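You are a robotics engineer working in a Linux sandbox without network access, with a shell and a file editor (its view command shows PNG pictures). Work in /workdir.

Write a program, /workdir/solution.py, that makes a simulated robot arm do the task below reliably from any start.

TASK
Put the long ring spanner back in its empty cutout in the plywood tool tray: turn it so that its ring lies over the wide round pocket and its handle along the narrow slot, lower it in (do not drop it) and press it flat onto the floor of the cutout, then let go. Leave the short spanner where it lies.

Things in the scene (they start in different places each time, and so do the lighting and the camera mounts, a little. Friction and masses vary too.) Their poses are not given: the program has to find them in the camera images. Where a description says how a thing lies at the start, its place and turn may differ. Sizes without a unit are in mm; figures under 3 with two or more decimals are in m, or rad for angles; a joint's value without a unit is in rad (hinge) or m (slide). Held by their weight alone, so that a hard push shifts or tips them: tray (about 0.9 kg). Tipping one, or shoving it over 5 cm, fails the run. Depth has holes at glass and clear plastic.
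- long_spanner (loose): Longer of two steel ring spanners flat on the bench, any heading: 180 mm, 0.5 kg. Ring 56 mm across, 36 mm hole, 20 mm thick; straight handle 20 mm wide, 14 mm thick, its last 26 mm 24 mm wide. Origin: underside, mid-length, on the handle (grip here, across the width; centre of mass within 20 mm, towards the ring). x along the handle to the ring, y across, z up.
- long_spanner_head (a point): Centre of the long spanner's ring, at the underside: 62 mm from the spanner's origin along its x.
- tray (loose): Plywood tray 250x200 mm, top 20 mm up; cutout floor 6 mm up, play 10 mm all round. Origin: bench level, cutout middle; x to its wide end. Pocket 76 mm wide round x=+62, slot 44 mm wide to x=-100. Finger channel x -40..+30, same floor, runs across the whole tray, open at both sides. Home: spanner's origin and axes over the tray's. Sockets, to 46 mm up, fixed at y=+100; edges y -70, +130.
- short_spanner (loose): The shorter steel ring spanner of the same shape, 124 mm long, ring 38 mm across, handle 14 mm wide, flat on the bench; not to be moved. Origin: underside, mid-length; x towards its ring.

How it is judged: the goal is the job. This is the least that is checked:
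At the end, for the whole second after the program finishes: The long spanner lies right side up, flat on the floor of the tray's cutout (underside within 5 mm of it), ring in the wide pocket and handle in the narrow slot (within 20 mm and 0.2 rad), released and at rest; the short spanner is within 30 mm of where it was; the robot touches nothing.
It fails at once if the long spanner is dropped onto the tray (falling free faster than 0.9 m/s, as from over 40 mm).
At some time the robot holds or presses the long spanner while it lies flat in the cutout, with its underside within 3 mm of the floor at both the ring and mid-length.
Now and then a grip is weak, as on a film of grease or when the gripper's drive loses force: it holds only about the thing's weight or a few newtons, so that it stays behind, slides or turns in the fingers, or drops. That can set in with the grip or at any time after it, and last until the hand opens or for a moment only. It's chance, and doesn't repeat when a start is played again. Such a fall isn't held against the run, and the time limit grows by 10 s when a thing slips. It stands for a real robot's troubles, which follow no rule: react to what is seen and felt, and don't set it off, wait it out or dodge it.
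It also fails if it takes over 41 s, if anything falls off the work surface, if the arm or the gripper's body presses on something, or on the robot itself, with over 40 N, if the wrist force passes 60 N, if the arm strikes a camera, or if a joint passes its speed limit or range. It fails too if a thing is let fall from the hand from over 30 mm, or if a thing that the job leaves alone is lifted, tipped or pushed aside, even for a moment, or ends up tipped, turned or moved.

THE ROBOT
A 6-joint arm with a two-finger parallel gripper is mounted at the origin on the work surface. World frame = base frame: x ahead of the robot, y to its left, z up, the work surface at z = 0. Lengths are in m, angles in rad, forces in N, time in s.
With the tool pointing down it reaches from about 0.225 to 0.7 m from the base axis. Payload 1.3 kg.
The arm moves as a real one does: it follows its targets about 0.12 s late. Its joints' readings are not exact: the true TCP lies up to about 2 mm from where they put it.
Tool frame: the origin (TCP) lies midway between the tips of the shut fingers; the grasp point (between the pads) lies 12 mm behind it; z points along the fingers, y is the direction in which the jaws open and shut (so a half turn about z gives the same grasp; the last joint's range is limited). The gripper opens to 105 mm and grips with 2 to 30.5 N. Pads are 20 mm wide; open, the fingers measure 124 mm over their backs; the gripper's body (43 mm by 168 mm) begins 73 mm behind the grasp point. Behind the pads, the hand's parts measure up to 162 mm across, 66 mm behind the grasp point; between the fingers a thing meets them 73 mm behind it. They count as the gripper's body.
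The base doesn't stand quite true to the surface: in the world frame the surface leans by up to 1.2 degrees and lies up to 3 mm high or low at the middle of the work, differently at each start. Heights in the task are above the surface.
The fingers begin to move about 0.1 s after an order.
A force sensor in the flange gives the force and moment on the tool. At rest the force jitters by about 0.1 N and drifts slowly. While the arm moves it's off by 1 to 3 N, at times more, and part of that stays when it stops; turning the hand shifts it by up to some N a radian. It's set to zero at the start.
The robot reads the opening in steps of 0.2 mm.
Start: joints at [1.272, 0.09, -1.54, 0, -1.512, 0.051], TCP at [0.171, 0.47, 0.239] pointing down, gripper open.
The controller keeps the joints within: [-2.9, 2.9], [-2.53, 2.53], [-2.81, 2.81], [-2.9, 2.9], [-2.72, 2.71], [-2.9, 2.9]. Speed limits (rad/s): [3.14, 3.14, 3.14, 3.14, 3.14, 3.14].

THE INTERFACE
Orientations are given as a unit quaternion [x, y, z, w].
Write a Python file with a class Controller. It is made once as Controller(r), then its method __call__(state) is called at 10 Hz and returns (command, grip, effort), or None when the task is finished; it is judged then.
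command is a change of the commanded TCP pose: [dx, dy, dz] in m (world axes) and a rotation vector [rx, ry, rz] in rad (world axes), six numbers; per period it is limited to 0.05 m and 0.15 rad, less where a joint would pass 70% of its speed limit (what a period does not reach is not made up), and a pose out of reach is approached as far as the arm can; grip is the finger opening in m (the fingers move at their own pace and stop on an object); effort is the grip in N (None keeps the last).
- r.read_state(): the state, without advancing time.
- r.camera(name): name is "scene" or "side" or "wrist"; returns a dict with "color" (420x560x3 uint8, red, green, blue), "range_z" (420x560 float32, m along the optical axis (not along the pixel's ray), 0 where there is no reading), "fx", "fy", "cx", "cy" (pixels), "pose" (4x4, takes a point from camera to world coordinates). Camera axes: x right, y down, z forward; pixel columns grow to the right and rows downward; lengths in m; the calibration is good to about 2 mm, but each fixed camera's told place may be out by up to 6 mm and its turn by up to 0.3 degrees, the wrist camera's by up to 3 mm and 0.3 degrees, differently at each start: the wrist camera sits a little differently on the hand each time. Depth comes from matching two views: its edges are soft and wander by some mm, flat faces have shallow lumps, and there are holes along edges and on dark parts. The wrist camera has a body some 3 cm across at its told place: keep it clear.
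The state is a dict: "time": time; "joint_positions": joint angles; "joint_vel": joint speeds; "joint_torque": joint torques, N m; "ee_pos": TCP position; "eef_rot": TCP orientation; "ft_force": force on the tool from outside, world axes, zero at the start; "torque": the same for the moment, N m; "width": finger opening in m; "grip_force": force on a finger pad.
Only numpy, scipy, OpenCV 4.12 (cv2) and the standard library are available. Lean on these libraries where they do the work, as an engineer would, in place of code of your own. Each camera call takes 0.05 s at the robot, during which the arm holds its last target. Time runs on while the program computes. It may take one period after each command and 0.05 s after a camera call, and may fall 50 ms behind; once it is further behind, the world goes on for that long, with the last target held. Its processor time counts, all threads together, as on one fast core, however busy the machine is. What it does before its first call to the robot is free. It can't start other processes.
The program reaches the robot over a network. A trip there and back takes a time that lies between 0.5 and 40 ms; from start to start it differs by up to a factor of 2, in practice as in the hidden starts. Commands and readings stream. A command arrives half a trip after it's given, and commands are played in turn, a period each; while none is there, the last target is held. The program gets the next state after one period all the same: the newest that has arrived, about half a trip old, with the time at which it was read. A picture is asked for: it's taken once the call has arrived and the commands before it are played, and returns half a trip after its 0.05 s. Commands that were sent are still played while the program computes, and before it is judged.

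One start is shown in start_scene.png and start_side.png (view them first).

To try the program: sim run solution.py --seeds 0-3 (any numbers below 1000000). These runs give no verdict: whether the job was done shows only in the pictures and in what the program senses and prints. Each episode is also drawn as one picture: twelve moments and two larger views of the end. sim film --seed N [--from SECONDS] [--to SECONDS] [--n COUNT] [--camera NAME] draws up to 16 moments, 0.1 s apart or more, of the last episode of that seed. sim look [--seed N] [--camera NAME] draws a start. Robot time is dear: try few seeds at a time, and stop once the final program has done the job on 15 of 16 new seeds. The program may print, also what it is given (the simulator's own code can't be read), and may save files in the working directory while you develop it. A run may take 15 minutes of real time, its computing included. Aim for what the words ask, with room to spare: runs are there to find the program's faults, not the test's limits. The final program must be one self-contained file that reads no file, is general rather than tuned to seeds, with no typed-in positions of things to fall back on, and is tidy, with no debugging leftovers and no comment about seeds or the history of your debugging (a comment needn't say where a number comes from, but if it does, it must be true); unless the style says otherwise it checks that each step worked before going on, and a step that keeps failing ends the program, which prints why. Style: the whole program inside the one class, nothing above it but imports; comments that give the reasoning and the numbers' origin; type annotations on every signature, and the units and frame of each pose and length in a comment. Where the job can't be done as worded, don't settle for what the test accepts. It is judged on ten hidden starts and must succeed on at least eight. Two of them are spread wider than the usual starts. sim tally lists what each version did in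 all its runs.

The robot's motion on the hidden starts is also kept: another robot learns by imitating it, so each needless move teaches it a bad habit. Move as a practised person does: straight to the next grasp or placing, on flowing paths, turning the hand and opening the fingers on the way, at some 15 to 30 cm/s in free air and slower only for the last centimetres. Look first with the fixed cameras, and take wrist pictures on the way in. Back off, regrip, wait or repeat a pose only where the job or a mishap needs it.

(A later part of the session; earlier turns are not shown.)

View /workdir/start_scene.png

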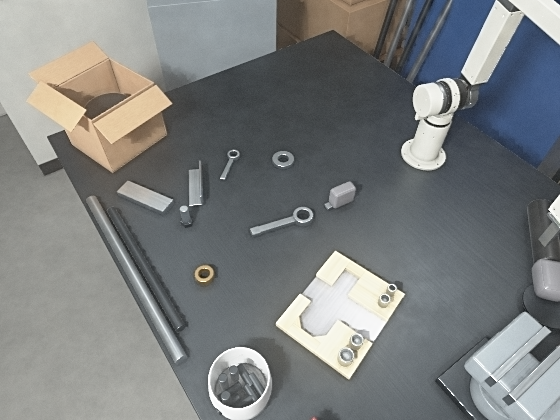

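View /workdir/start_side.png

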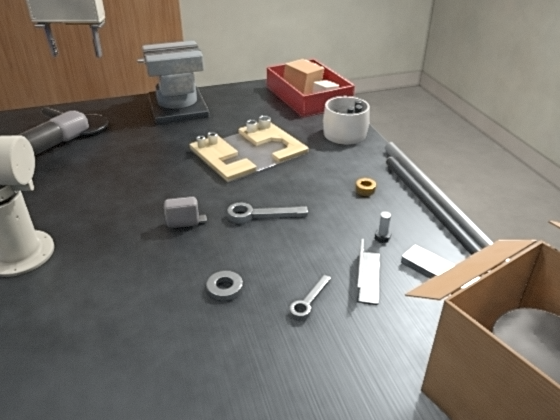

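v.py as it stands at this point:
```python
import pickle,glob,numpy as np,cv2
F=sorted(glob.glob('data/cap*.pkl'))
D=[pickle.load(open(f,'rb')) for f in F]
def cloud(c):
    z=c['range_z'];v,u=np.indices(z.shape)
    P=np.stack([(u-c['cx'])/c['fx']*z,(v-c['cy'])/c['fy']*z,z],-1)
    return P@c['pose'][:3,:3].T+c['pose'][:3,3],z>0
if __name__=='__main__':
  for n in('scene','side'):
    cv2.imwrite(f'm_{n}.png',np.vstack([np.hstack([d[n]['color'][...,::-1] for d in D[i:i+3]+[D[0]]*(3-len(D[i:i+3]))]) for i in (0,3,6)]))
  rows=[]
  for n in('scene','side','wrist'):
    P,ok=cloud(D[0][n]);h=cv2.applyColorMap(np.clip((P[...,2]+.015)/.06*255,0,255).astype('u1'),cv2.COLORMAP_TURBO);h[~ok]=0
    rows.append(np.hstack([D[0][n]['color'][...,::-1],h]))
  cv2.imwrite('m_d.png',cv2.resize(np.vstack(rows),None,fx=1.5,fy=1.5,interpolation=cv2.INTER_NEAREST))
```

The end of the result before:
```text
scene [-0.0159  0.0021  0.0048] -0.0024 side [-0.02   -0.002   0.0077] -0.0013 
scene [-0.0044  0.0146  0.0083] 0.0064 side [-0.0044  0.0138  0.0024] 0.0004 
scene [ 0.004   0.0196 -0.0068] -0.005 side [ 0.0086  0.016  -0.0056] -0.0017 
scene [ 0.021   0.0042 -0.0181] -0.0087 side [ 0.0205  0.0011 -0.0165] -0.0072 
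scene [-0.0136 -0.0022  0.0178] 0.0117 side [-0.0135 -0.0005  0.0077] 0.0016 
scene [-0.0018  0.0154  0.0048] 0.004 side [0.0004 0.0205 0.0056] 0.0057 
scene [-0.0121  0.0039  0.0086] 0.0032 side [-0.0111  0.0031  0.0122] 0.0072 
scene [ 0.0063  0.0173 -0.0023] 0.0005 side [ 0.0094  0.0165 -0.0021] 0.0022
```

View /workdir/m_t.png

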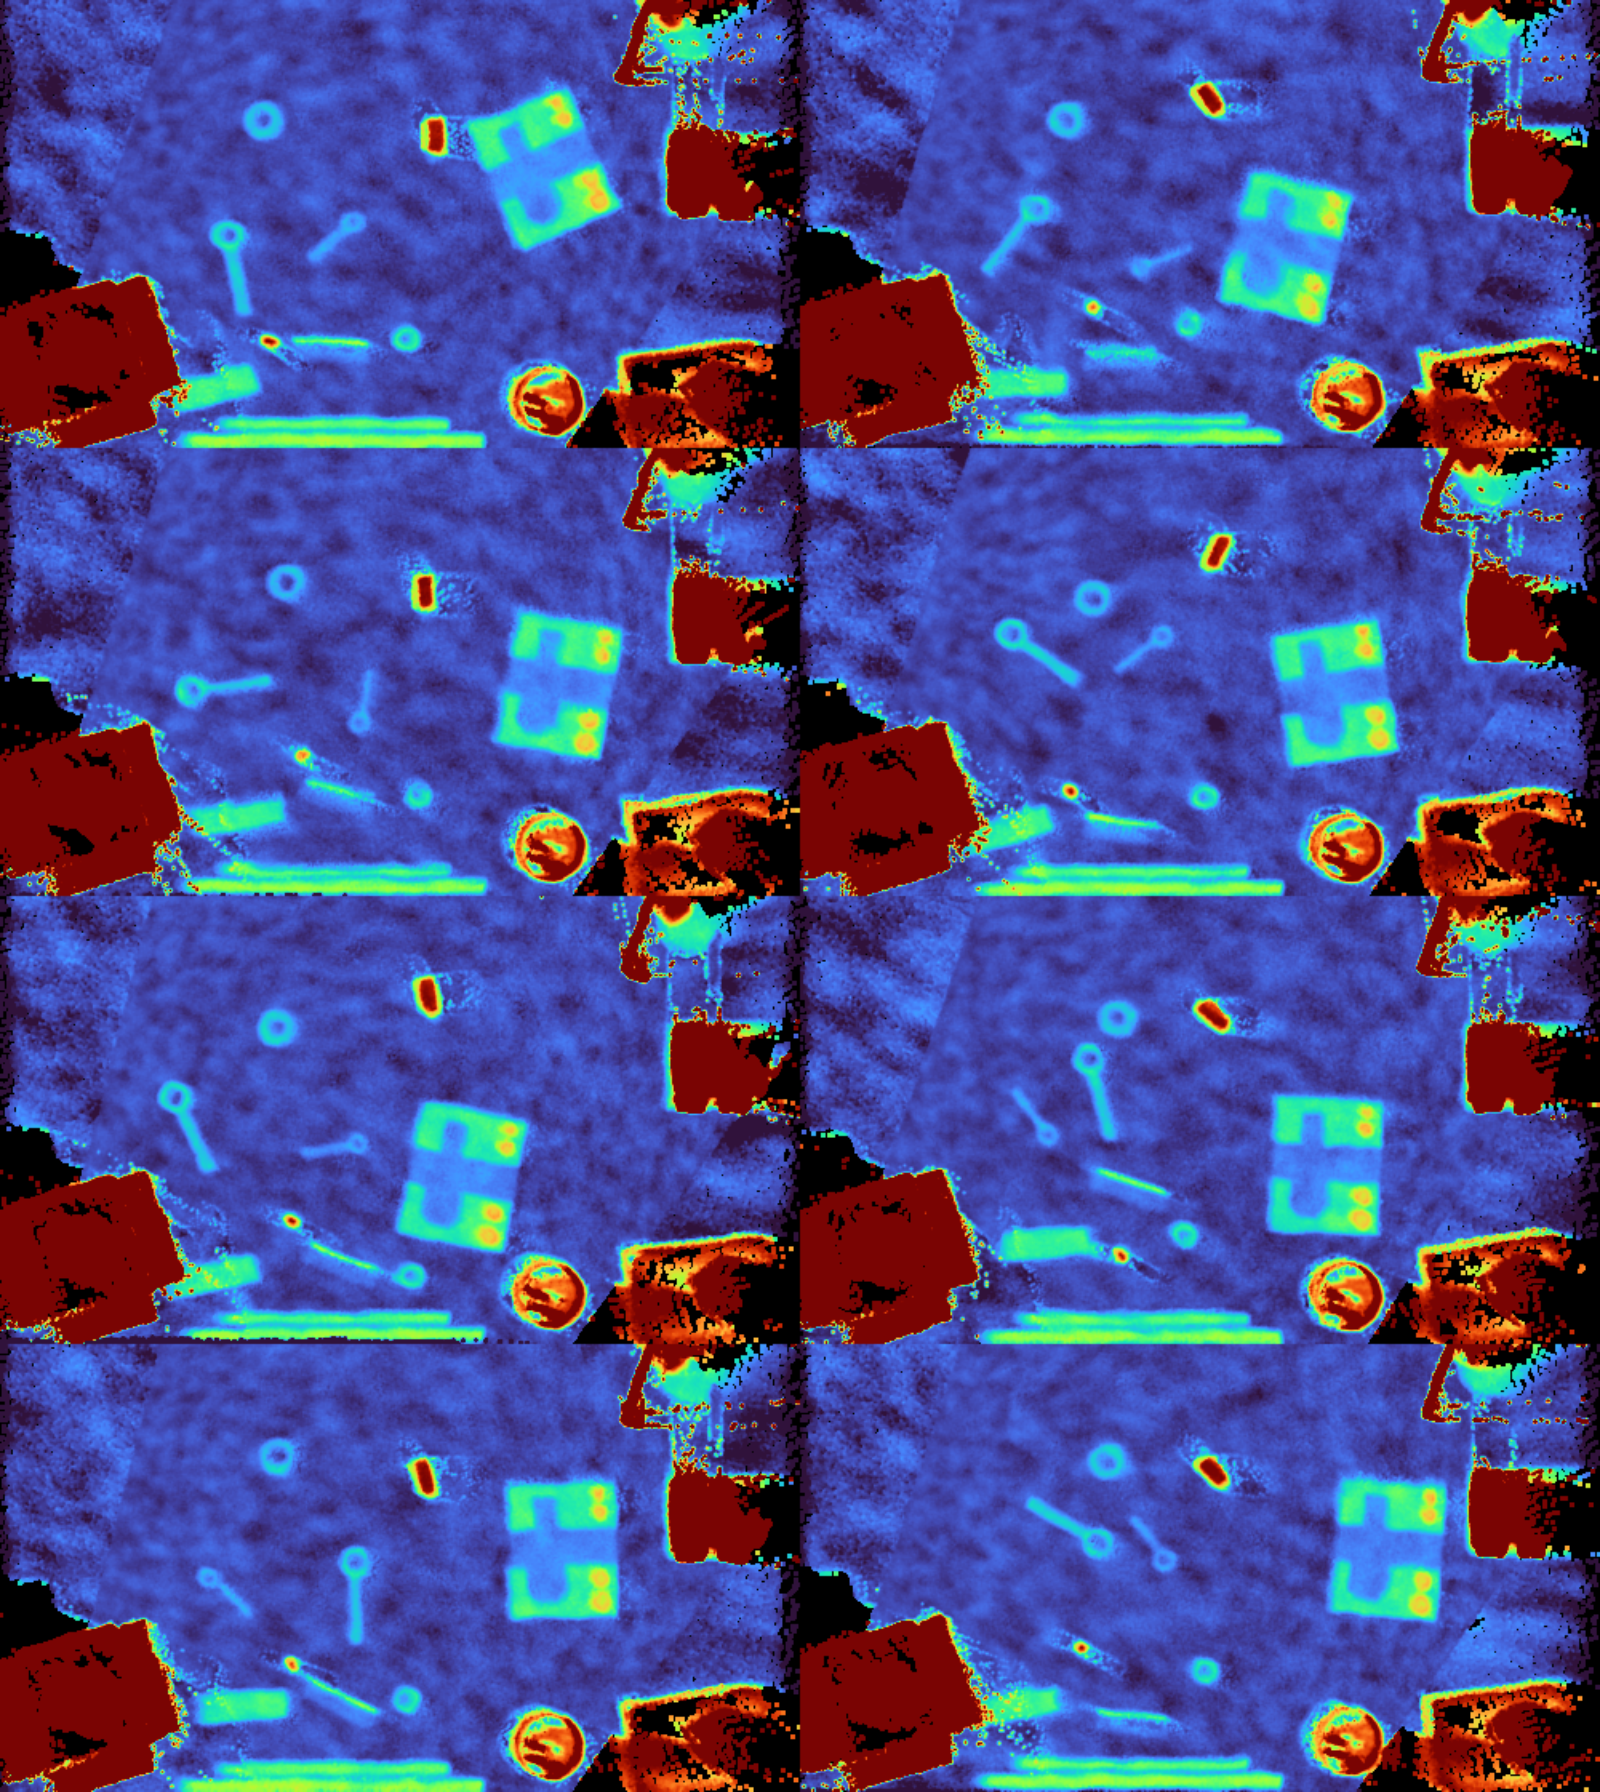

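```bash
cd /workdir; cat > solution.py <<'E'
from typing import Any, Callable, Generator, Optional

import cv2
import numpy as np
from scipy import ndimage
from scipy.optimize import least_squares
from scipy.spatial.transform import Rotation


class Controller:
    """Puts the long ring spanner into its cutout in the tray.

    The fixed cameras give a height map in which spanner and tray are found by shape.
    Wrist pictures taken on the way in refine both, by fitting solid models to the depth.
    The spanner is lowered until the wrist feels the floor, pressed, checked and let go.

    Units are m, rad, N and s. A "pose" is a 4x4 matrix from a thing's own frame (as the
    task defines it) to the world frame, unless said otherwise. A "stance" is a TCP pose
    as [x, y, z, yaw, tilt about x, tilt about y] in world axes; its yaw is not wrapped,
    so it also tells how far the last joint is wound. A "height" is above the bench.
    """

    Steps = Generator[None, None, Any]  # a part of the job; yields once per period
    Solid = Callable[[np.ndarray], np.ndarray]  # own-frame points -> signed distance, m

    class Mishap(Exception):
        """A step did not work, but the job can be taken up again."""

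    class Failure(Exception):
        """The job cannot go on."""

    # Sizes from the task, m, in each thing's own frame.
    HANDLE_WIDTH = 0.020
    HANDLE_TOP = 0.014
    RING_X = 0.062
    TRAY_TOP = 0.020
    TRAY_FLOOR = 0.006

    # Grasp.
    GRIP_X = 0.008  # m along the spanner; its stated shape balances at +11 mm
    TIP_HEIGHT = 0.003  # m, fingertips above the spanner's underside: the arm's 2 mm error + 1
    OPENING = 0.040  # m; 10 mm spare on each side, yet hardly wider outside than the ring
    FINGER_THICKNESS = 0.0095  # m, (124 - 105) / 2
    EFFORT = 30.0  # N, about the most the gripper gives: steel takes no harm
    PRESS_FORCE = 11.0  # N rise at the wrist: the spanner's 5 N weight, and 6 N of pressing

    # Motion.
    PERIOD = 0.1  # s
    SPEED = 0.28  # m/s in free air
    TURN_RATE = 1.35  # rad/s; the interface allows 1.5
    JOINT_RATE = 1.9  # rad/s; the controller cuts commands short at 70% of 3.14
    WRIST_RANGE = 2.85  # rad; the last joint's 2.9, less a margin for the bench's lean
    SIDE_OFFSET = 0.025  # m from the arm's plane to the base axis, from the start pose
    NEAREST = 0.29  # m, paths bow round the base at this radius (the arm's limit is 0.225)
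    LOOK_HEIGHT = 0.11  # m, TCP height from which the wrist camera sees the whole spanner
    CLEARANCE = 0.03  # m between the carried spanner and what it passes over

    # Height maps: rows along world x, columns along world y, covering the arm's reach.
    CELL = 0.004  # m
    MAP_CORNER = np.array([-0.10, -0.80])  # m, world x and y of cell (0, 0)
    MAP_SHAPE = (240, 400)

    ATTEMPTS = 4

    def __init__(self, r: Any) -> None:
        self.robot = r
        self.state = r.read_state()
        self.stance = self._stance_of(self._tcp())  # as commanded so far
        self.plan = np.zeros((0, 6))  # stance changes for the coming periods
        self.grip = float(self.state["width"])  # m, commanded opening
        self.holding = False
        self.bench = np.zeros(3)  # the surface is z = bench @ [x, y, 1], world frame
        self.scenery = np.zeros(self.MAP_SHAPE, np.float32)  # heights without the spanner
        self.obstacles = np.zeros(self.MAP_SHAPE, np.float32)  # the same, highest points
        self.tray = np.eye(4)  # pose
        self.spanner = np.eye(4)  # pose, as last seen lying
        self.in_hand = np.eye(4)  # pose of the held spanner in the tool frame
        self.job = self._job()

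    def __call__(self, state: dict) -> Optional[tuple[np.ndarray, float, float]]:
        self.state = state
        try:
            next(self.job)
        except StopIteration:
            return None
        except self.Failure as failure:
            print(f"Giving up: {failure}")
            return None
        before = self.stance
        self.stance = before + self.plan[:1].sum(axis=0)
        self.plan = self.plan[1:]
        turn = self._pose_of(self.stance)[:3, :3] @ self._pose_of(before)[:3, :3].T
        command = np.r_[self.stance[:3] - before[:3], Rotation.from_matrix(turn).as_rotvec()]
        return command, self.grip, self.EFFORT

    # ------------------------------------------------------------------ the job

    def _job(self) -> Steps:
        """Pick, place and check; after a mishap, find the spanner again and go on from there."""
        self._survey()
        for attempt in range(self.ATTEMPTS):
            try:
                if attempt:
                    yield from self._find_again()
                direct = yield from self._pick()
                if not direct:
                    yield from self._set_down_turned()
                    yield from self._pick()
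                yield from self._place()
                print("Done: the spanner lies flat in its cutout.")
                return
            except self.Mishap as mishap:
                print(f"{self.state['time']:.1f} s: {mishap}")
        yield from self._withdraw()
        raise self.Failure(f"the spanner is not in its cutout after {self.ATTEMPTS} attempts")

    def _pick(self) -> Steps:
        """Grip the handle. Returns whether the wrist can bring this grip to the cutout."""
        side, direct = self._choose_side()
        grasp = self._stance_of(self.spanner @ self._grasp(self.GRIP_X, side))
        hover = grasp.copy()
        hover[2] = self._bench_z(grasp) + self.LOOK_HEIGHT
        self.grip = self.OPENING
        self._travel(hover)
        yield from self._run(until_left=3)

        points = self._wrist_points()
        self._level_bench(points)
        self.spanner = self._fit_lying_spanner(points)
        hold = self._grasp(self._free_grip_x(points), side)
        grasp = self._stance_of(self.spanner @ hold, near_yaw=grasp[3])
        grasp[3] = self._reachable_yaw(grasp)
        above = grasp + [0, 0, 0.012, 0, 0, 0]
        self._descend_to(above)
        yield from self._run(until_left=2)
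        self._stroke(grasp - self._goal(), periods=5)
        yield from self._guarded_finish()

        self.grip = 0.0
        for _ in range(15):
            yield
            if self.state["grip_force"] > 0.8 * self.EFFORT:
                break
        if abs(self.state["width"] - self.HANDLE_WIDTH) > 0.005:
            raise self.Mishap(f"the fingers shut to {self.state['width']:.3f} m, not on the handle")
        self.holding = True
        # The jaws centre and square the handle; how high it sits was set by the arm.
        self.in_hand = np.linalg.inv(hold)
        self.in_hand[2, 3] = (np.linalg.inv(self._tcp()) @ self.spanner)[2, 3]
        return direct

    def _place(self) -> Steps:
        """Carry the spanner over the cutout, press it in, let go and check the result."""
        if not self._is_seated(self.spanner):
            yield from self._carry(self._home())
        for _ in range(3):
            if not self._is_seated(self._tcp() @ self.in_hand):
                self._look_at_load()
                yield from self._lower(self._home())
            yield from self._press()
            if self._is_seated(self._look_at_load()):
                break
            print("The spanner is not flat in the cutout: raising it to aim again.")
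            self._stroke(np.array([0, 0, self.CLEARANCE, 0, 0, 0]), periods=5)
            yield from self._run()
        else:
            yield from self._press()
            raise self.Mishap("the spanner will not seat in this grip")
        yield from self._withdraw()
        points = self._wrist_points()
        self._fit_tray(points, self._tcp())
        self.spanner = self._fit_lying_spanner(points, self._home())
        if not self._is_seated(self.spanner):
            raise self.Mishap("the spanner did not stay in the cutout")

    def _set_down_turned(self) -> Steps:
        """Turn the spanner on the bench, when neither way of gripping it reaches the cutout."""
        print("The wrist cannot turn that far in one go: setting the spanner down to regrip.")
        spot = self._free_spot()
        yield from self._carry(spot)
        yield from self._lower(spot)
        yield from self._press()
        self.spanner = spot
        yield from self._withdraw()

    def _find_again(self) -> Steps:
        """Clear the view and look for whatever now stands out from the scenery."""
        yield from self._withdraw()
        clouds = [self._levelled(self._cloud(name, 1))[0] for name in ("scene", "side")]
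        heights = self._height_map(np.vstack([self._without_robot(c) for c in clouds]))
        self.spanner = self._search_spanner(heights, self.scenery)

    # ------------------------------------------------------------------ moves

    def _carry(self, target: np.ndarray) -> Steps:
        """Lift the spanner and swing it to above the pose `target`, in one arc."""
        over = self._stance_for(target)
        swept = [self._pose_of(s) @ self.in_hand for s in self._path(self.stance, over)]
        tallest = max(self._tallest_under(pose, 0.045) for pose in swept)
        lift = max(tallest, self.TRAY_TOP, self._height(self.spanner)) + self.CLEARANCE
        over[2] = self._bench_z(over) + lift + self.TIP_HEIGHT
        rise = self._bench_z(self.stance) + lift + self.TIP_HEIGHT - self.stance[2]
        self._stroke(np.array([0, 0, rise, 0, 0, 0]), periods=7)
        self._travel(over, delay=4)
        yield from self._run(until_left=3)

    def _lower(self, target: np.ndarray) -> Steps:
        """Bring the held spanner to just above the pose `target`."""
        # 6 mm covers the errors of the depth and of the arm; the rest is done by feel.
        self._descend_to(self._stance_for(target) + [0, 0, 0.006, 0, 0, 0])
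        yield from self._run(until_left=1)

    def _press(self) -> Steps:
        """Creep down until the support carries the spanner and is pressed by it."""
        rest = self.state["ft_force"][2]
        for _ in range(40):
            force = self.state["ft_force"][2] - rest
            if force > self.PRESS_FORCE:
                yield
                return
            step = 0.0015 if force < 3.0 else 0.0005
            self._stroke(np.array([0, 0, -step, 0, 0, 0]), periods=1)
            yield from self._run()
        raise self.Failure("felt no support under the spanner")

    def _guarded_finish(self) -> Steps:
        """Play out the descent to the grasp, stopping if the fingers land on something."""
        rest = self.state["ft_force"][2]
        while len(self.plan):
            yield
            if self.state["ft_force"][2] - rest > 6.0:
                self.plan = np.zeros((0, 6))
                self._stroke(np.array([0, 0, self.state["ee_pos"][2] + 0.002 - self.stance[2], 0, 0, 0]), 1)
                yield
        yield

    def _withdraw(self) -> Steps:
        """Open the fingers and go straight up to where the cameras see past the hand."""
        self.holding = False
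        self.grip = self.OPENING
        for _ in range(10):
            if self.state["width"] > self.HANDLE_WIDTH + 0.008:
                break
            yield
        rise = self._bench_z(self.stance) + self.LOOK_HEIGHT - self._goal()[2]
        if rise > 0.005:
            self._stroke(np.array([0, 0, rise, 0, 0, 0]), periods=8)
        yield from self._run()

    def _run(self, until_left: int = 0) -> Steps:
        """Play the plan until `until_left` periods remain, watching the grip."""
        while len(self.plan) > until_left:
            yield
            if self.holding and self.state["width"] < self.HANDLE_WIDTH - 0.005:
                self.holding = False
                self.plan = self.plan[:1] * np.array([[0.6], [0.3]]) if len(self.plan) else self.plan
                raise self.Mishap("the spanner slipped out of the fingers")

    # ------------------------------------------------------------------ paths
    # Strokes overlap in time and add up, which rounds the corners between them.

    def _goal(self) -> np.ndarray:
        """The stance at which the present plan ends."""
        return self.stance + self.plan.sum(axis=0)

    def _add(self, changes: np.ndarray, delay: int) -> None:
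        """Lay per-period stance changes over the plan, starting `delay` periods from now."""
        missing = max(0, delay + len(changes) - len(self.plan))
        self.plan = np.pad(self.plan, ((0, missing), (0, 0)))
        self.plan[delay:delay + len(changes)] += changes

    def _stroke(self, change: np.ndarray, periods: int, delay: int = 0) -> None:
        """A short straight stance change with a bell-shaped speed."""
        bell = np.hanning(periods + 2)[1:-1]
        self._add(np.outer(bell / bell.sum(), change), delay)

    def _descend_to(self, target: np.ndarray) -> None:
        """Go down to the stance `target`, finishing the aim well before the height."""
        change = target - self._goal()
        down = change * [0, 0, 1, 0, 0, 0]
        aim = change - down
        # A bell peaks at twice its mean speed.
        need = max(np.linalg.norm(aim[:3]) / self.SPEED, np.linalg.norm(aim[3:]) / self.TURN_RATE)
        periods = max(4, int(np.ceil(2 * need / self.PERIOD)))
        self._stroke(aim, periods)
        self._stroke(down, periods=8, delay=periods - 4)

    def _path(self, start: np.ndarray, end: np.ndarray) -> np.ndarray:
        """Stances along a straight line, bowed outward if it would pass close to the base."""
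        share = np.linspace(0, 1, 41)
        path = start + np.outer(share, end - start)
        radius = np.hypot(path[:, 0], path[:, 1])
        shortfall = min(self.NEAREST, radius[0], radius[-1]) - radius.min()
        path[:, :2] *= (1 + shortfall * np.sin(np.pi * share) / radius)[:, None]
        return path

    def _travel(self, target: np.ndarray, delay: int = 0) -> None:
        """A long move to the stance `target`, as fast as the tightest limit allows."""
        path = self._path(self._goal(), target)
        steps = np.diff(path, axis=0)
        base = np.array([self._base_angle(s) for s in path])
        seconds = len(steps) * max(
            np.linalg.norm(steps[:, :3], axis=1).max() / self.SPEED,
            np.linalg.norm(steps[:, 3:], axis=1).max() / self.TURN_RATE,
            np.abs(np.diff(base - path[:, 3])).max() / self.JOINT_RATE)
        if seconds < 0.01:
            return
        # Steady speed with ramps of 0.6 s: gentle enough not to strain the grip.
        speed = np.convolve(np.ones(int(np.ceil(seconds / self.PERIOD))), np.hanning(8)[1:-1])
        done = np.r_[0, np.cumsum(speed)] / speed.sum() * len(steps)
        stances = np.column_stack([np.interp(done, np.arange(len(path)), p) for p in path.T])
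        self._add(np.diff(stances, axis=0), delay)

    # ------------------------------------------------------------------ choices

    def _choose_side(self) -> tuple[int, bool]:
        """Pick the way round to grip (+1: tool x towards the ring), and say if it gets home.

        The last joint covers less than a full turn, so a side must suit both ends of the carry.
        """
        options = []
        for side in (1, -1):
            hold = self._grasp(self.GRIP_X, side)
            pick, place = self._stance_of(self.spanner @ hold), self._stance_of(self._home() @ hold)
            cannot_pick = abs(self._reachable_yaw(pick) - pick[3]) > 0
            cannot_place = abs(self._reachable_yaw(place) - place[3]) > 0
            turning = abs(pick[3] - self.stance[3]) + abs(place[3] - pick[3])
            options.append((cannot_pick, cannot_place, turning, side))
        _, cannot_place, _, side = min(options)
        return side, not cannot_place

    def _free_grip_x(self, points: np.ndarray) -> float:
        """The place along the handle, nearest the balance, where both fingers have room."""
        x, y, z = self._into(self.spanner, points).T
        beside = (np.abs(y) > self.OPENING / 2 - 0.003) & (z > self.TIP_HEIGHT + 0.003) & (z < 0.05)
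        beside &= np.abs(y) < self.OPENING / 2 + self.FINGER_THICKNESS + 0.003
        places = self.GRIP_X + np.array([0, -0.006, 0.006, -0.012, -0.018, -0.024])
        # 14 mm is half a pad and a margin; a few stray points are only noise.
        blocked = [max(5, np.sum(beside & (np.abs(x - place) < 0.014))) for place in places]
        return float(places[np.argmin(blocked)])

    def _free_spot(self) -> np.ndarray:
        """The nearest pose on clear bench from which the grip with tool x to the ring works."""
        options = []
        for dx in np.arange(-0.16, 0.17, 0.02):
            for dy in np.arange(-0.16, 0.17, 0.02):
                xy = self.spanner[:2, 3] + [dx, dy]
                for wound in (2.4, -2.4, 1.9, -1.9):  # rad, the last joint at the next grasp
                    if 0.3 < np.hypot(*xy) < 0.62:
                        options.append((np.hypot(dx, dy) - 0.05 * abs(wound), *xy, self._base_angle(xy) - wound))
        for _, x, y, heading in sorted(options):
            pose = self._on_bench(x, y, heading)
            if self._tallest_under(pose, 0.05, self.scenery) < 0.006:
                return pose
        raise self.Failure("no clear place on the bench to turn the spanner")

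    def _is_seated(self, spanner: np.ndarray) -> bool:
        """Whether a spanner at this pose lies flat on the floor of the cutout."""
        offset = np.linalg.inv(self._home()) @ spanner
        middle, ring = offset[:3, 3], offset[:3] @ [self.RING_X, 0, 0, 1]
        return bool(np.hypot(*middle[:2]) < 0.015 and offset[0, 0] > np.cos(0.15)
                    and max(middle[2], ring[2]) < 0.003)

    # ------------------------------------------------------------------ fixed cameras

    def _survey(self) -> None:
        """Measure the bench and what stands on it; find the tray and the spanner."""
        clouds, planes = zip(*(self._levelled(self._cloud(name, 1)) for name in ("scene", "side")))
        self.bench = np.mean(planes, axis=0)
        points = self._without_robot(np.vstack(clouds))
        heights = self._height_map(points)
        x, y, heading, misfit = self._match(np.nan_to_num(heights), self._tray_distance, 0.18, 2)
        if misfit > 0.5:
            raise self.Failure("the tray is not to be seen")
        self.tray = self._on_bench(x, y, heading)
        self.spanner = self._search_spanner(heights, self.scenery)

        points = points[(points[:, 2] > 0.008)]
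        points[:, 2] += self._bench_z(points.T)
        self.tray = self._fit(points, self._tray_distance, self.tray, flat=True)[0]
        points = points[self._spanner_distance(self._into(self.spanner, points)) > 0.015]
        cells, inside = self._cells(points)
        np.maximum.at(self.obstacles, tuple(cells[inside].T), (points[:, 2] - self._bench_z(points.T))[inside])
        self.obstacles = cv2.medianBlur(self.obstacles, 3)
        grid = np.indices(self.MAP_SHAPE).reshape(2, -1).T * self.CELL + self.MAP_CORNER
        grid = np.c_[grid, self._bench_z(grid.T) + 0.007]
        own = self._spanner_distance(self._into(self.spanner, grid)).reshape(self.MAP_SHAPE) < 0.012
        self.scenery = np.where(own, 0, np.nan_to_num(heights)).astype(np.float32)

    def _search_spanner(self, heights: np.ndarray, ground: np.ndarray) -> np.ndarray:
        """Rough pose of the long spanner, from what stands above the height map `ground`."""
        x, y, heading, misfit = self._match(np.nan_to_num(heights - ground), self._spanner_distance, 0.105, 1)
        if misfit > 0.6:
            raise self.Failure("the long spanner is not to be seen")
        return self._on_bench(x, y, heading)

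    def _match(self, heights: np.ndarray, solid: Solid, reach: float,
               stride: int) -> tuple[float, float, float, float]:
        """Best x, y (world) and heading for a solid in a height map, and its misfit.

        The misfit is 0 for a perfect match and 1 for bare bench. The template spans `reach`
        round the origin, and every `stride`-th cell is used.
        """
        cell = self.CELL * stride
        half = int(reach / cell)
        flat = (np.indices((2 * half + 1,) * 2).reshape(2, -1).T - half) * cell
        levels = np.arange(0.001, 0.02, 0.002)
        distance = np.array([solid(np.c_[flat, np.full(len(flat), z)]) for z in levels])
        model = (0.002 * (distance < 0).sum(axis=0)).reshape(2 * half + 1, -1).astype(np.float32)
        model = cv2.GaussianBlur(model, (0, 0), 0.004 / cell)  # as soft as the depth's edges
        # Only the thing and a 12 mm rim count, so that neighbours do not spoil the match.
        rim = (distance[0] < 0.012).reshape(model.shape).astype(np.float32)
        image = np.clip(heights[::stride, ::stride], -0.003, 0.024).astype(np.float32)
        radius = np.hypot(*(np.indices(image.shape) * cell + self.MAP_CORNER[:, None, None]))
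        out_of_reach = (radius < 0.2) | (radius > 0.75)
        best = (np.inf, 0.0, 0.0, 0.0)
        for degrees in range(0, 360, 8):
            turn = cv2.getRotationMatrix2D((half, half), degrees, 1)
            shape, mask = (cv2.warpAffine(a, turn, a.shape) for a in (model * rim, rim))
            energy = np.sum(shape ** 2)
            misfit = 1 + (cv2.filter2D(image ** 2, -1, mask) - 2 * cv2.filter2D(image, -1, shape)) / energy
            misfit[out_of_reach] = np.inf
            value, _, (column, row), _ = cv2.minMaxLoc(misfit)
            best = min(best, (value, *(self.MAP_CORNER + cell * np.array([row, column])), np.radians(degrees)))
        return best[1], best[2], best[3], best[0]

    def _levelled(self, points: np.ndarray) -> tuple[np.ndarray, np.ndarray]:
        """World points as (x, y, height), and the bench plane as this one camera sees it."""
        sample = points[::13]
        sample = sample[(sample[:, 0] > 0) & (np.hypot(sample[:, 0], sample[:, 1]) < 0.8)]
        basis = np.c_[sample[:, :2], np.ones(len(sample))]
        plane = np.zeros(3)
        for band in (0.03, 0.012, 0.007, 0.004, 0.004):  # m; closes in on the bare surface
            near = np.abs(basis @ plane - sample[:, 2]) < band
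            plane = np.linalg.lstsq(basis[near], sample[near, 2], rcond=None)[0]
        return np.c_[points[:, :2], points[:, 2] - points[:, :2] @ plane[:2] - plane[2]], plane

    def _without_robot(self, points: np.ndarray) -> np.ndarray:
        """Of points given as (x, y, height), those on the bench and lower than the fingertips."""
        tips = self._height(self._tcp())
        return points[(points[:, 2] > -0.015) & (points[:, 2] < tips - 0.025)]

    def _height_map(self, points: np.ndarray) -> np.ndarray:
        """Mean height per cell of points given as (x, y, height); NaN where nothing was seen."""
        cells, inside = self._cells(points)
        index = np.ravel_multi_index(cells[inside].T, self.MAP_SHAPE)
        total, count = (
            cv2.GaussianBlur(np.bincount(index, w, np.prod(self.MAP_SHAPE)).reshape(self.MAP_SHAPE), (0, 0), 0.6)
            for w in (points[inside, 2], np.ones(len(index))))
        return total / np.where(count > 0.02, count, np.nan)

    def _cells(self, points: np.ndarray) -> tuple[np.ndarray, np.ndarray]:
        """Map cell (row, column) of each world point, and whether it is on the map."""
        cells = np.rint((points[:, :2] - self.MAP_CORNER) / self.CELL).astype(int)
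        return cells, np.all((cells >= 0) & (cells < self.MAP_SHAPE), axis=1)

    def _tallest_under(self, spanner: np.ndarray, margin: float, heights: Optional[np.ndarray] = None) -> float:
        """Height of the tallest thing within `margin` of the axis of a spanner at this pose."""
        heights = self.obstacles if heights is None else heights
        x, y = np.meshgrid(np.arange(-0.065 - margin, 0.065 + margin, 0.006), np.arange(-margin, margin, 0.006))
        cells, inside = self._cells(np.c_[x.ravel(), y.ravel()] @ spanner[:2, :2].T + spanner[:2, 3])
        return float(heights[tuple(cells[inside].T)].max(initial=0))

    # ------------------------------------------------------------------ wrist camera

    def _cloud(self, camera: str, stride: int) -> np.ndarray:
        """World points from every `stride`-th pixel of a new picture."""
        picture = self.robot.camera(camera)
        depth = picture["range_z"][::stride, ::stride]
        rows, columns = np.nonzero(depth)
        z = depth[rows, columns]
        local = np.c_[(columns * stride - picture["cx"]) / picture["fx"] * z,
                      (rows * stride - picture["cy"]) / picture["fy"] * z, z]
        self.view = np.asarray(picture["pose"])
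        return local @ self.view[:3, :3].T + self.view[:3, 3]

    def _wrist_points(self) -> np.ndarray:
        """World points from the wrist camera, without the fingers."""
        points = self._cloud("wrist", 3)
        self.tcp_at_view = self.view @ np.linalg.inv(self.mount)
        x, y, z = self._into(self.tcp_at_view, points).T
        return points[~((np.abs(x) < 0.02) & (z < 0.003))]

    def _level_bench(self, points: np.ndarray) -> None:
        """Move the bench plane to the height at which the wrist camera sees it."""
        heights = points[:, 2] - self._bench_z(points.T)
        counts, edges = np.histogram(heights, np.arange(-0.016, 0.017, 0.002))
        peak = edges[np.argmax(counts)] + 0.001
        shift = np.median(heights[np.abs(heights - peak) < 0.003])
        self.bench[2] += shift
        self.tray[2, 3] += shift
        self.spanner[2, 3] += shift

    def _fit_lying_spanner(self, points: np.ndarray, guess: Optional[np.ndarray] = None) -> np.ndarray:
        """Pose of the spanner where it lies, from wrist points."""
        guess = self.spanner if guess is None else guess
        free = (points[:, 2] - self._bench_z(points.T) > 0.007)
        free &= self._tray_distance(self._into(self.tray, points)) > 0.006
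        pose, support = self._fit(points[free], self._spanner_distance, guess, flat=True)
        if support < 200:
            raise self.Mishap("the spanner is not where it was expected")
        return pose

    def _fit_tray(self, points: np.ndarray, spanner: np.ndarray) -> None:
        """Refine the tray's pose from wrist points."""
        free = points[:, 2] - self._bench_z(points.T) > 0.0035
        free &= self._spanner_distance(self._into(spanner, points)) > 0.008
        pose, support = self._fit(points[free], self._tray_distance, self.tray, flat=True)
        if support > 300:
            self.tray = pose

    def _look_at_load(self) -> np.ndarray:
        """Measure the held spanner and the tray in one picture. Returns the spanner's pose.

        Seen together, their offset is free of the errors of the camera's mount and the joints.
        """
        points = self._wrist_points()
        free = self._tray_distance(self._into(self.tray, points)) > 0.006
        pose, support = self._fit(points[free], self._spanner_distance, self.tcp_at_view @ self.in_hand, flat=False)
        self.in_hand = np.linalg.inv(self.tcp_at_view) @ pose
        self._fit_tray(points, pose)
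        return pose

    def _fit(self, points: np.ndarray, solid: Solid, guess: np.ndarray, flat: bool) -> tuple[np.ndarray, int]:
        """Fit a solid to world points near the pose `guess`; `flat` keeps its tilt.

        Returns the pose and the number of points that lie on the fitted surface.
        """
        free = [0, 1, 2, 5] if flat else [0, 1, 2, 3, 4, 5]

        def nudge(values: np.ndarray) -> np.ndarray:
            twist = np.zeros(6)
            twist[free] = values
            # A turn is counted as its arc at 0.1 m, so that all unknowns are lengths.
            return self._pose(Rotation.from_rotvec(twist[3:] / 0.1).as_matrix(), twist[:3])

        pose = guess
        for band in (0.015, 0.005):  # m; first the guess's error, then the depth's
            local = self._into(pose, points)
            near = np.abs(solid(local)) < band
            points, local = points[near], local[near]
            if len(local) < 30:
                return guess, 0
            local = local[::len(local) // 1500 + 1]
            result = least_squares(
                lambda v: np.r_[solid(self._into(nudge(v), local)), 0.3 * v], np.zeros(len(free)),
                loss="soft_l1", f_scale=band / 5, x_scale=0.005, max_nfev=8, ftol=1e-3)
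            pose = pose @ nudge(result.x)
        return pose, int(np.sum(np.abs(solid(self._into(pose, points))) < 0.002))

    # ------------------------------------------------------------------ shapes

    @staticmethod
    def _box(u: np.ndarray, v: np.ndarray) -> np.ndarray:
        """Signed distance to the overlap of two regions that meet squarely, from each one's."""
        return np.hypot(np.maximum(u, 0), np.maximum(v, 0)) + np.minimum(np.maximum(u, v), 0)

    def _spanner_distance(self, points: np.ndarray) -> np.ndarray:
        """Signed distance to the long spanner, for points in its frame (the task's sizes)."""
        x, y, z = points.T
        ring = np.abs(np.hypot(x - self.RING_X, y) - 0.023) - 0.005
        shank = self._box(np.abs(x + 0.025) - 0.065, np.abs(y) - self.HANDLE_WIDTH / 2)
        butt = self._box(np.abs(x + 0.077) - 0.013, np.abs(y) - 0.012)
        return np.minimum(self._box(ring, np.abs(z - 0.010) - 0.010),
                          self._box(np.minimum(shank, butt), np.abs(z - 0.007) - 0.007))

    def _tray_distance(self, points: np.ndarray) -> np.ndarray:
        """Signed distance to the tray without its sockets, for points in its frame."""
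        x, y, z = points.T
        outline = self._box(np.abs(x) - 0.125, np.abs(y - 0.030) - 0.100)
        pocket = np.hypot(x - self.RING_X, y) - 0.038
        slot = self._box(np.abs(x + 0.025) - 0.075, np.abs(y) - 0.022)
        channel = np.abs(x + 0.005) - 0.035
        wood = np.maximum(outline, -np.minimum(np.minimum(pocket, slot), channel))
        return np.minimum(self._box(wood, z - self.TRAY_TOP), self._box(outline, z - self.TRAY_FLOOR))

    # ------------------------------------------------------------------ frames

    @staticmethod
    def _pose(rotation: np.ndarray, position: Any) -> np.ndarray:
        """A pose from a 3x3 rotation and a position."""
        pose = np.eye(4)
        pose[:3, :3], pose[:3, 3] = rotation, position
        return pose

    @staticmethod
    def _into(pose: np.ndarray, points: np.ndarray) -> np.ndarray:
        """Points expressed in the frame of `pose`."""
        return (points - pose[:3, 3]) @ pose[:3, :3]

    def _tcp(self) -> np.ndarray:
        """The measured TCP pose."""
        return self._pose(Rotation.from_quat(self.state["eef_rot"]).as_matrix(), self.state["ee_pos"])

    def _bench_z(self, place: np.ndarray) -> Any:
        """World z of the bench under world x = place[0], y = place[1]."""
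        return self.bench[0] * place[0] + self.bench[1] * place[1] + self.bench[2]

    def _height(self, pose: np.ndarray) -> float:
        """Height of a pose's origin."""
        return float(pose[2, 3] - self._bench_z(pose[:3, 3]))

    def _on_bench(self, x: float, y: float, heading: float) -> np.ndarray:
        """Pose of a thing lying flat on the bench at world x, y."""
        lean = Rotation.from_rotvec([self.bench[1], -self.bench[0], 0])
        rotation = (lean * Rotation.from_rotvec([0, 0, heading])).as_matrix()
        return self._pose(rotation, [x, y, self._bench_z(np.array([x, y]))])

    def _home(self) -> np.ndarray:
        """Pose of the spanner when it is in its cutout."""
        return self.tray @ self._pose(np.eye(3), [0, 0, self.TRAY_FLOOR])

    def _grasp(self, x: float, side: int) -> np.ndarray:
        """TCP pose in the spanner's frame for a grip at `x`; side +1 has tool x to the ring."""
        return self._pose(np.diag([side, -side, -1.0]), [x, 0, self.TIP_HEIGHT])

    def _base_angle(self, place: np.ndarray) -> float:
        """The first joint's angle with the TCP over world x = place[0], y = place[1]."""
        return float(np.arctan2(place[1], place[0]) + np.arcsin(self.SIDE_OFFSET / np.hypot(place[0], place[1])))

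    def _reachable_yaw(self, stance: np.ndarray) -> float:
        """The stance's yaw, held to the wrist's range (pointing down, joint 6 = joint 1 - yaw)."""
        base = self._base_angle(stance)
        return float(np.clip(stance[3], base - self.WRIST_RANGE, base + self.WRIST_RANGE))

    def _stance_for(self, target: np.ndarray) -> np.ndarray:
        """The stance that brings the held spanner to the pose `target`."""
        stance = self._stance_of(target @ np.linalg.inv(self.in_hand))
        stance[3] = self._reachable_yaw(stance)
        return stance

    def _pose_of(self, stance: np.ndarray) -> np.ndarray:
        """The TCP pose of a stance."""
        rotation = Rotation.from_rotvec([*stance[4:], 0]) * Rotation.from_rotvec([0, 0, stance[3]])
        return self._pose(rotation.as_matrix() @ np.diag([1.0, -1.0, -1.0]), stance[:3])

    def _stance_of(self, pose: np.ndarray, near_yaw: Optional[float] = None) -> np.ndarray:
        """The stance of a TCP pose, with its yaw nearest `near_yaw` or else least wound."""
        upright = pose[:3, :3] @ np.diag([1.0, -1.0, -1.0])
        tilt = Rotation.align_vectors([upright[:, 2]], [[0, 0, 1]])[0]
        ahead = tilt.inv().apply(upright[:, 0])
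        centre = self._base_angle(pose[:3, 3]) if near_yaw is None else near_yaw
        yaw = centre + (np.arctan2(ahead[1], ahead[0]) - centre + np.pi) % (2 * np.pi) - np.pi
        return np.r_[pose[:3, 3], yaw, tilt.as_rotvec()[:2]]
E
python3 - <<'E'
import re
s=open('/workdir/solution.py').read()
s=s.replace("""        self.job = self._job()
""","""        # Pose of the wrist camera in the tool frame, read while the arm stands still.
        self.mount = np.linalg.inv(self._tcp()) @ r.camera("wrist")["pose"]
        self.job = self._job()
""")
open('/workdir/solution.py','w').write(s)
E
cat > off.py <<'E'
from v import *
import time,importlib,solution
cv2.setNumThreads(1)
np.set_printoptions(precision=4,suppress=True,linewidth=160)
class R:
    def __init__(s,d): s.d=d
    def read_state(s): return s.d['state']
    def camera(s,n): return s.d[n]
class C(solution.Controller):
    def _match(s,*a):
        t=time.process_time();r=super()._match(*a);print('  match',np.array(r),round(time.process_time()-t,3));return r
ims=[]
for d in D:
    c=C(R(d));t=time.process_time();c._survey();print(time.process_time()-t,c.tray[:3,3],np.arctan2(c.tray[1,0],c.tray[0,0]),c._choose_side())
    im=cv2.applyColorMap(np.clip(c.obstacles/.15*255,0,255).astype('u1'),cv2.COLORMAP_TURBO);ims.append(im)
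print(c.mount)
cv2.imwrite('m_t.png',np.vstack([np.hstack(ims[i:i+4]) for i in(0,4)]))
E
OMP_NUM_THREADS=1 python3 off.py
```

View /workdir/m_t.png

```text
  match [0.428  0.24   0.4189 0.0513] 0.159
  match [ 0.604  -0.308   3.351   0.1403] 0.425
0.7700587489999999 [ 0.4286  0.2403 -0.0001] 0.4091423734541598 (1, True)
  match [0.556  0.128  6.0039 0.0536] 0.148
  match [ 0.54   -0.348   2.5133  0.1464] 0.378
0.6362053669999999 [0.5561 0.1321 0.0056] -0.24931072523951675 (-1, True)
  match [0.54   0.264  6.1436 0.0612] 0.122
  match [ 0.548  -0.328   4.8869  0.1596] 0.358
0.569959616 [0.5404 0.2697 0.0026] -0.17835827662633283 (-1, True)
  match [0.564  0.224  0.1396 0.043 ] 0.119
  match [ 0.488  -0.3     4.0492  0.1041] 0.354
0.5658925090000002 [ 0.5642  0.2224 -0.0044] 0.1531733431389728 (1, True)
  match [0.62   0.088  6.1436 0.0726] 0.12
  match [ 0.532  -0.396   3.6303  0.1336] 0.359
0.5744523689999999 [0.6219 0.0879 0.0043] -0.18614974803013773 (-1, True)
  match [0.604  0.208  0.     0.0749] 0.122
  match [ 0.468  -0.192   3.351   0.1404] 0.433
0.6465585759999994 [0.6043 0.2071 0.0081] -0.04832973722559862 (-1, True)
  match [0.484  0.272  0.     0.0666] 0.131
  match [ 0.572  -0.084   3.0718  0.1425] 0.374
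0.6127853769999998 [0.4885 0.2752 0.0055] 0.024848740053282775 (-1, True)
  match [0.484  0.32   6.1436 0.0725] 0.139
  match [ 0.44   -0.244   0.9774  0.1342] 0.368
0.6028517229999997 [0.4824 0.3239 0.0074] -0.09125191169673573 (1, True)
[[-0.0005 -0.9494 -0.3141  0.0853]
 [ 1.     -0.0005  0.      0.0067]
 [-0.0002 -0.3141  0.9494 -0.1444]
 [ 0.      0.      0.      1.    ]]
```

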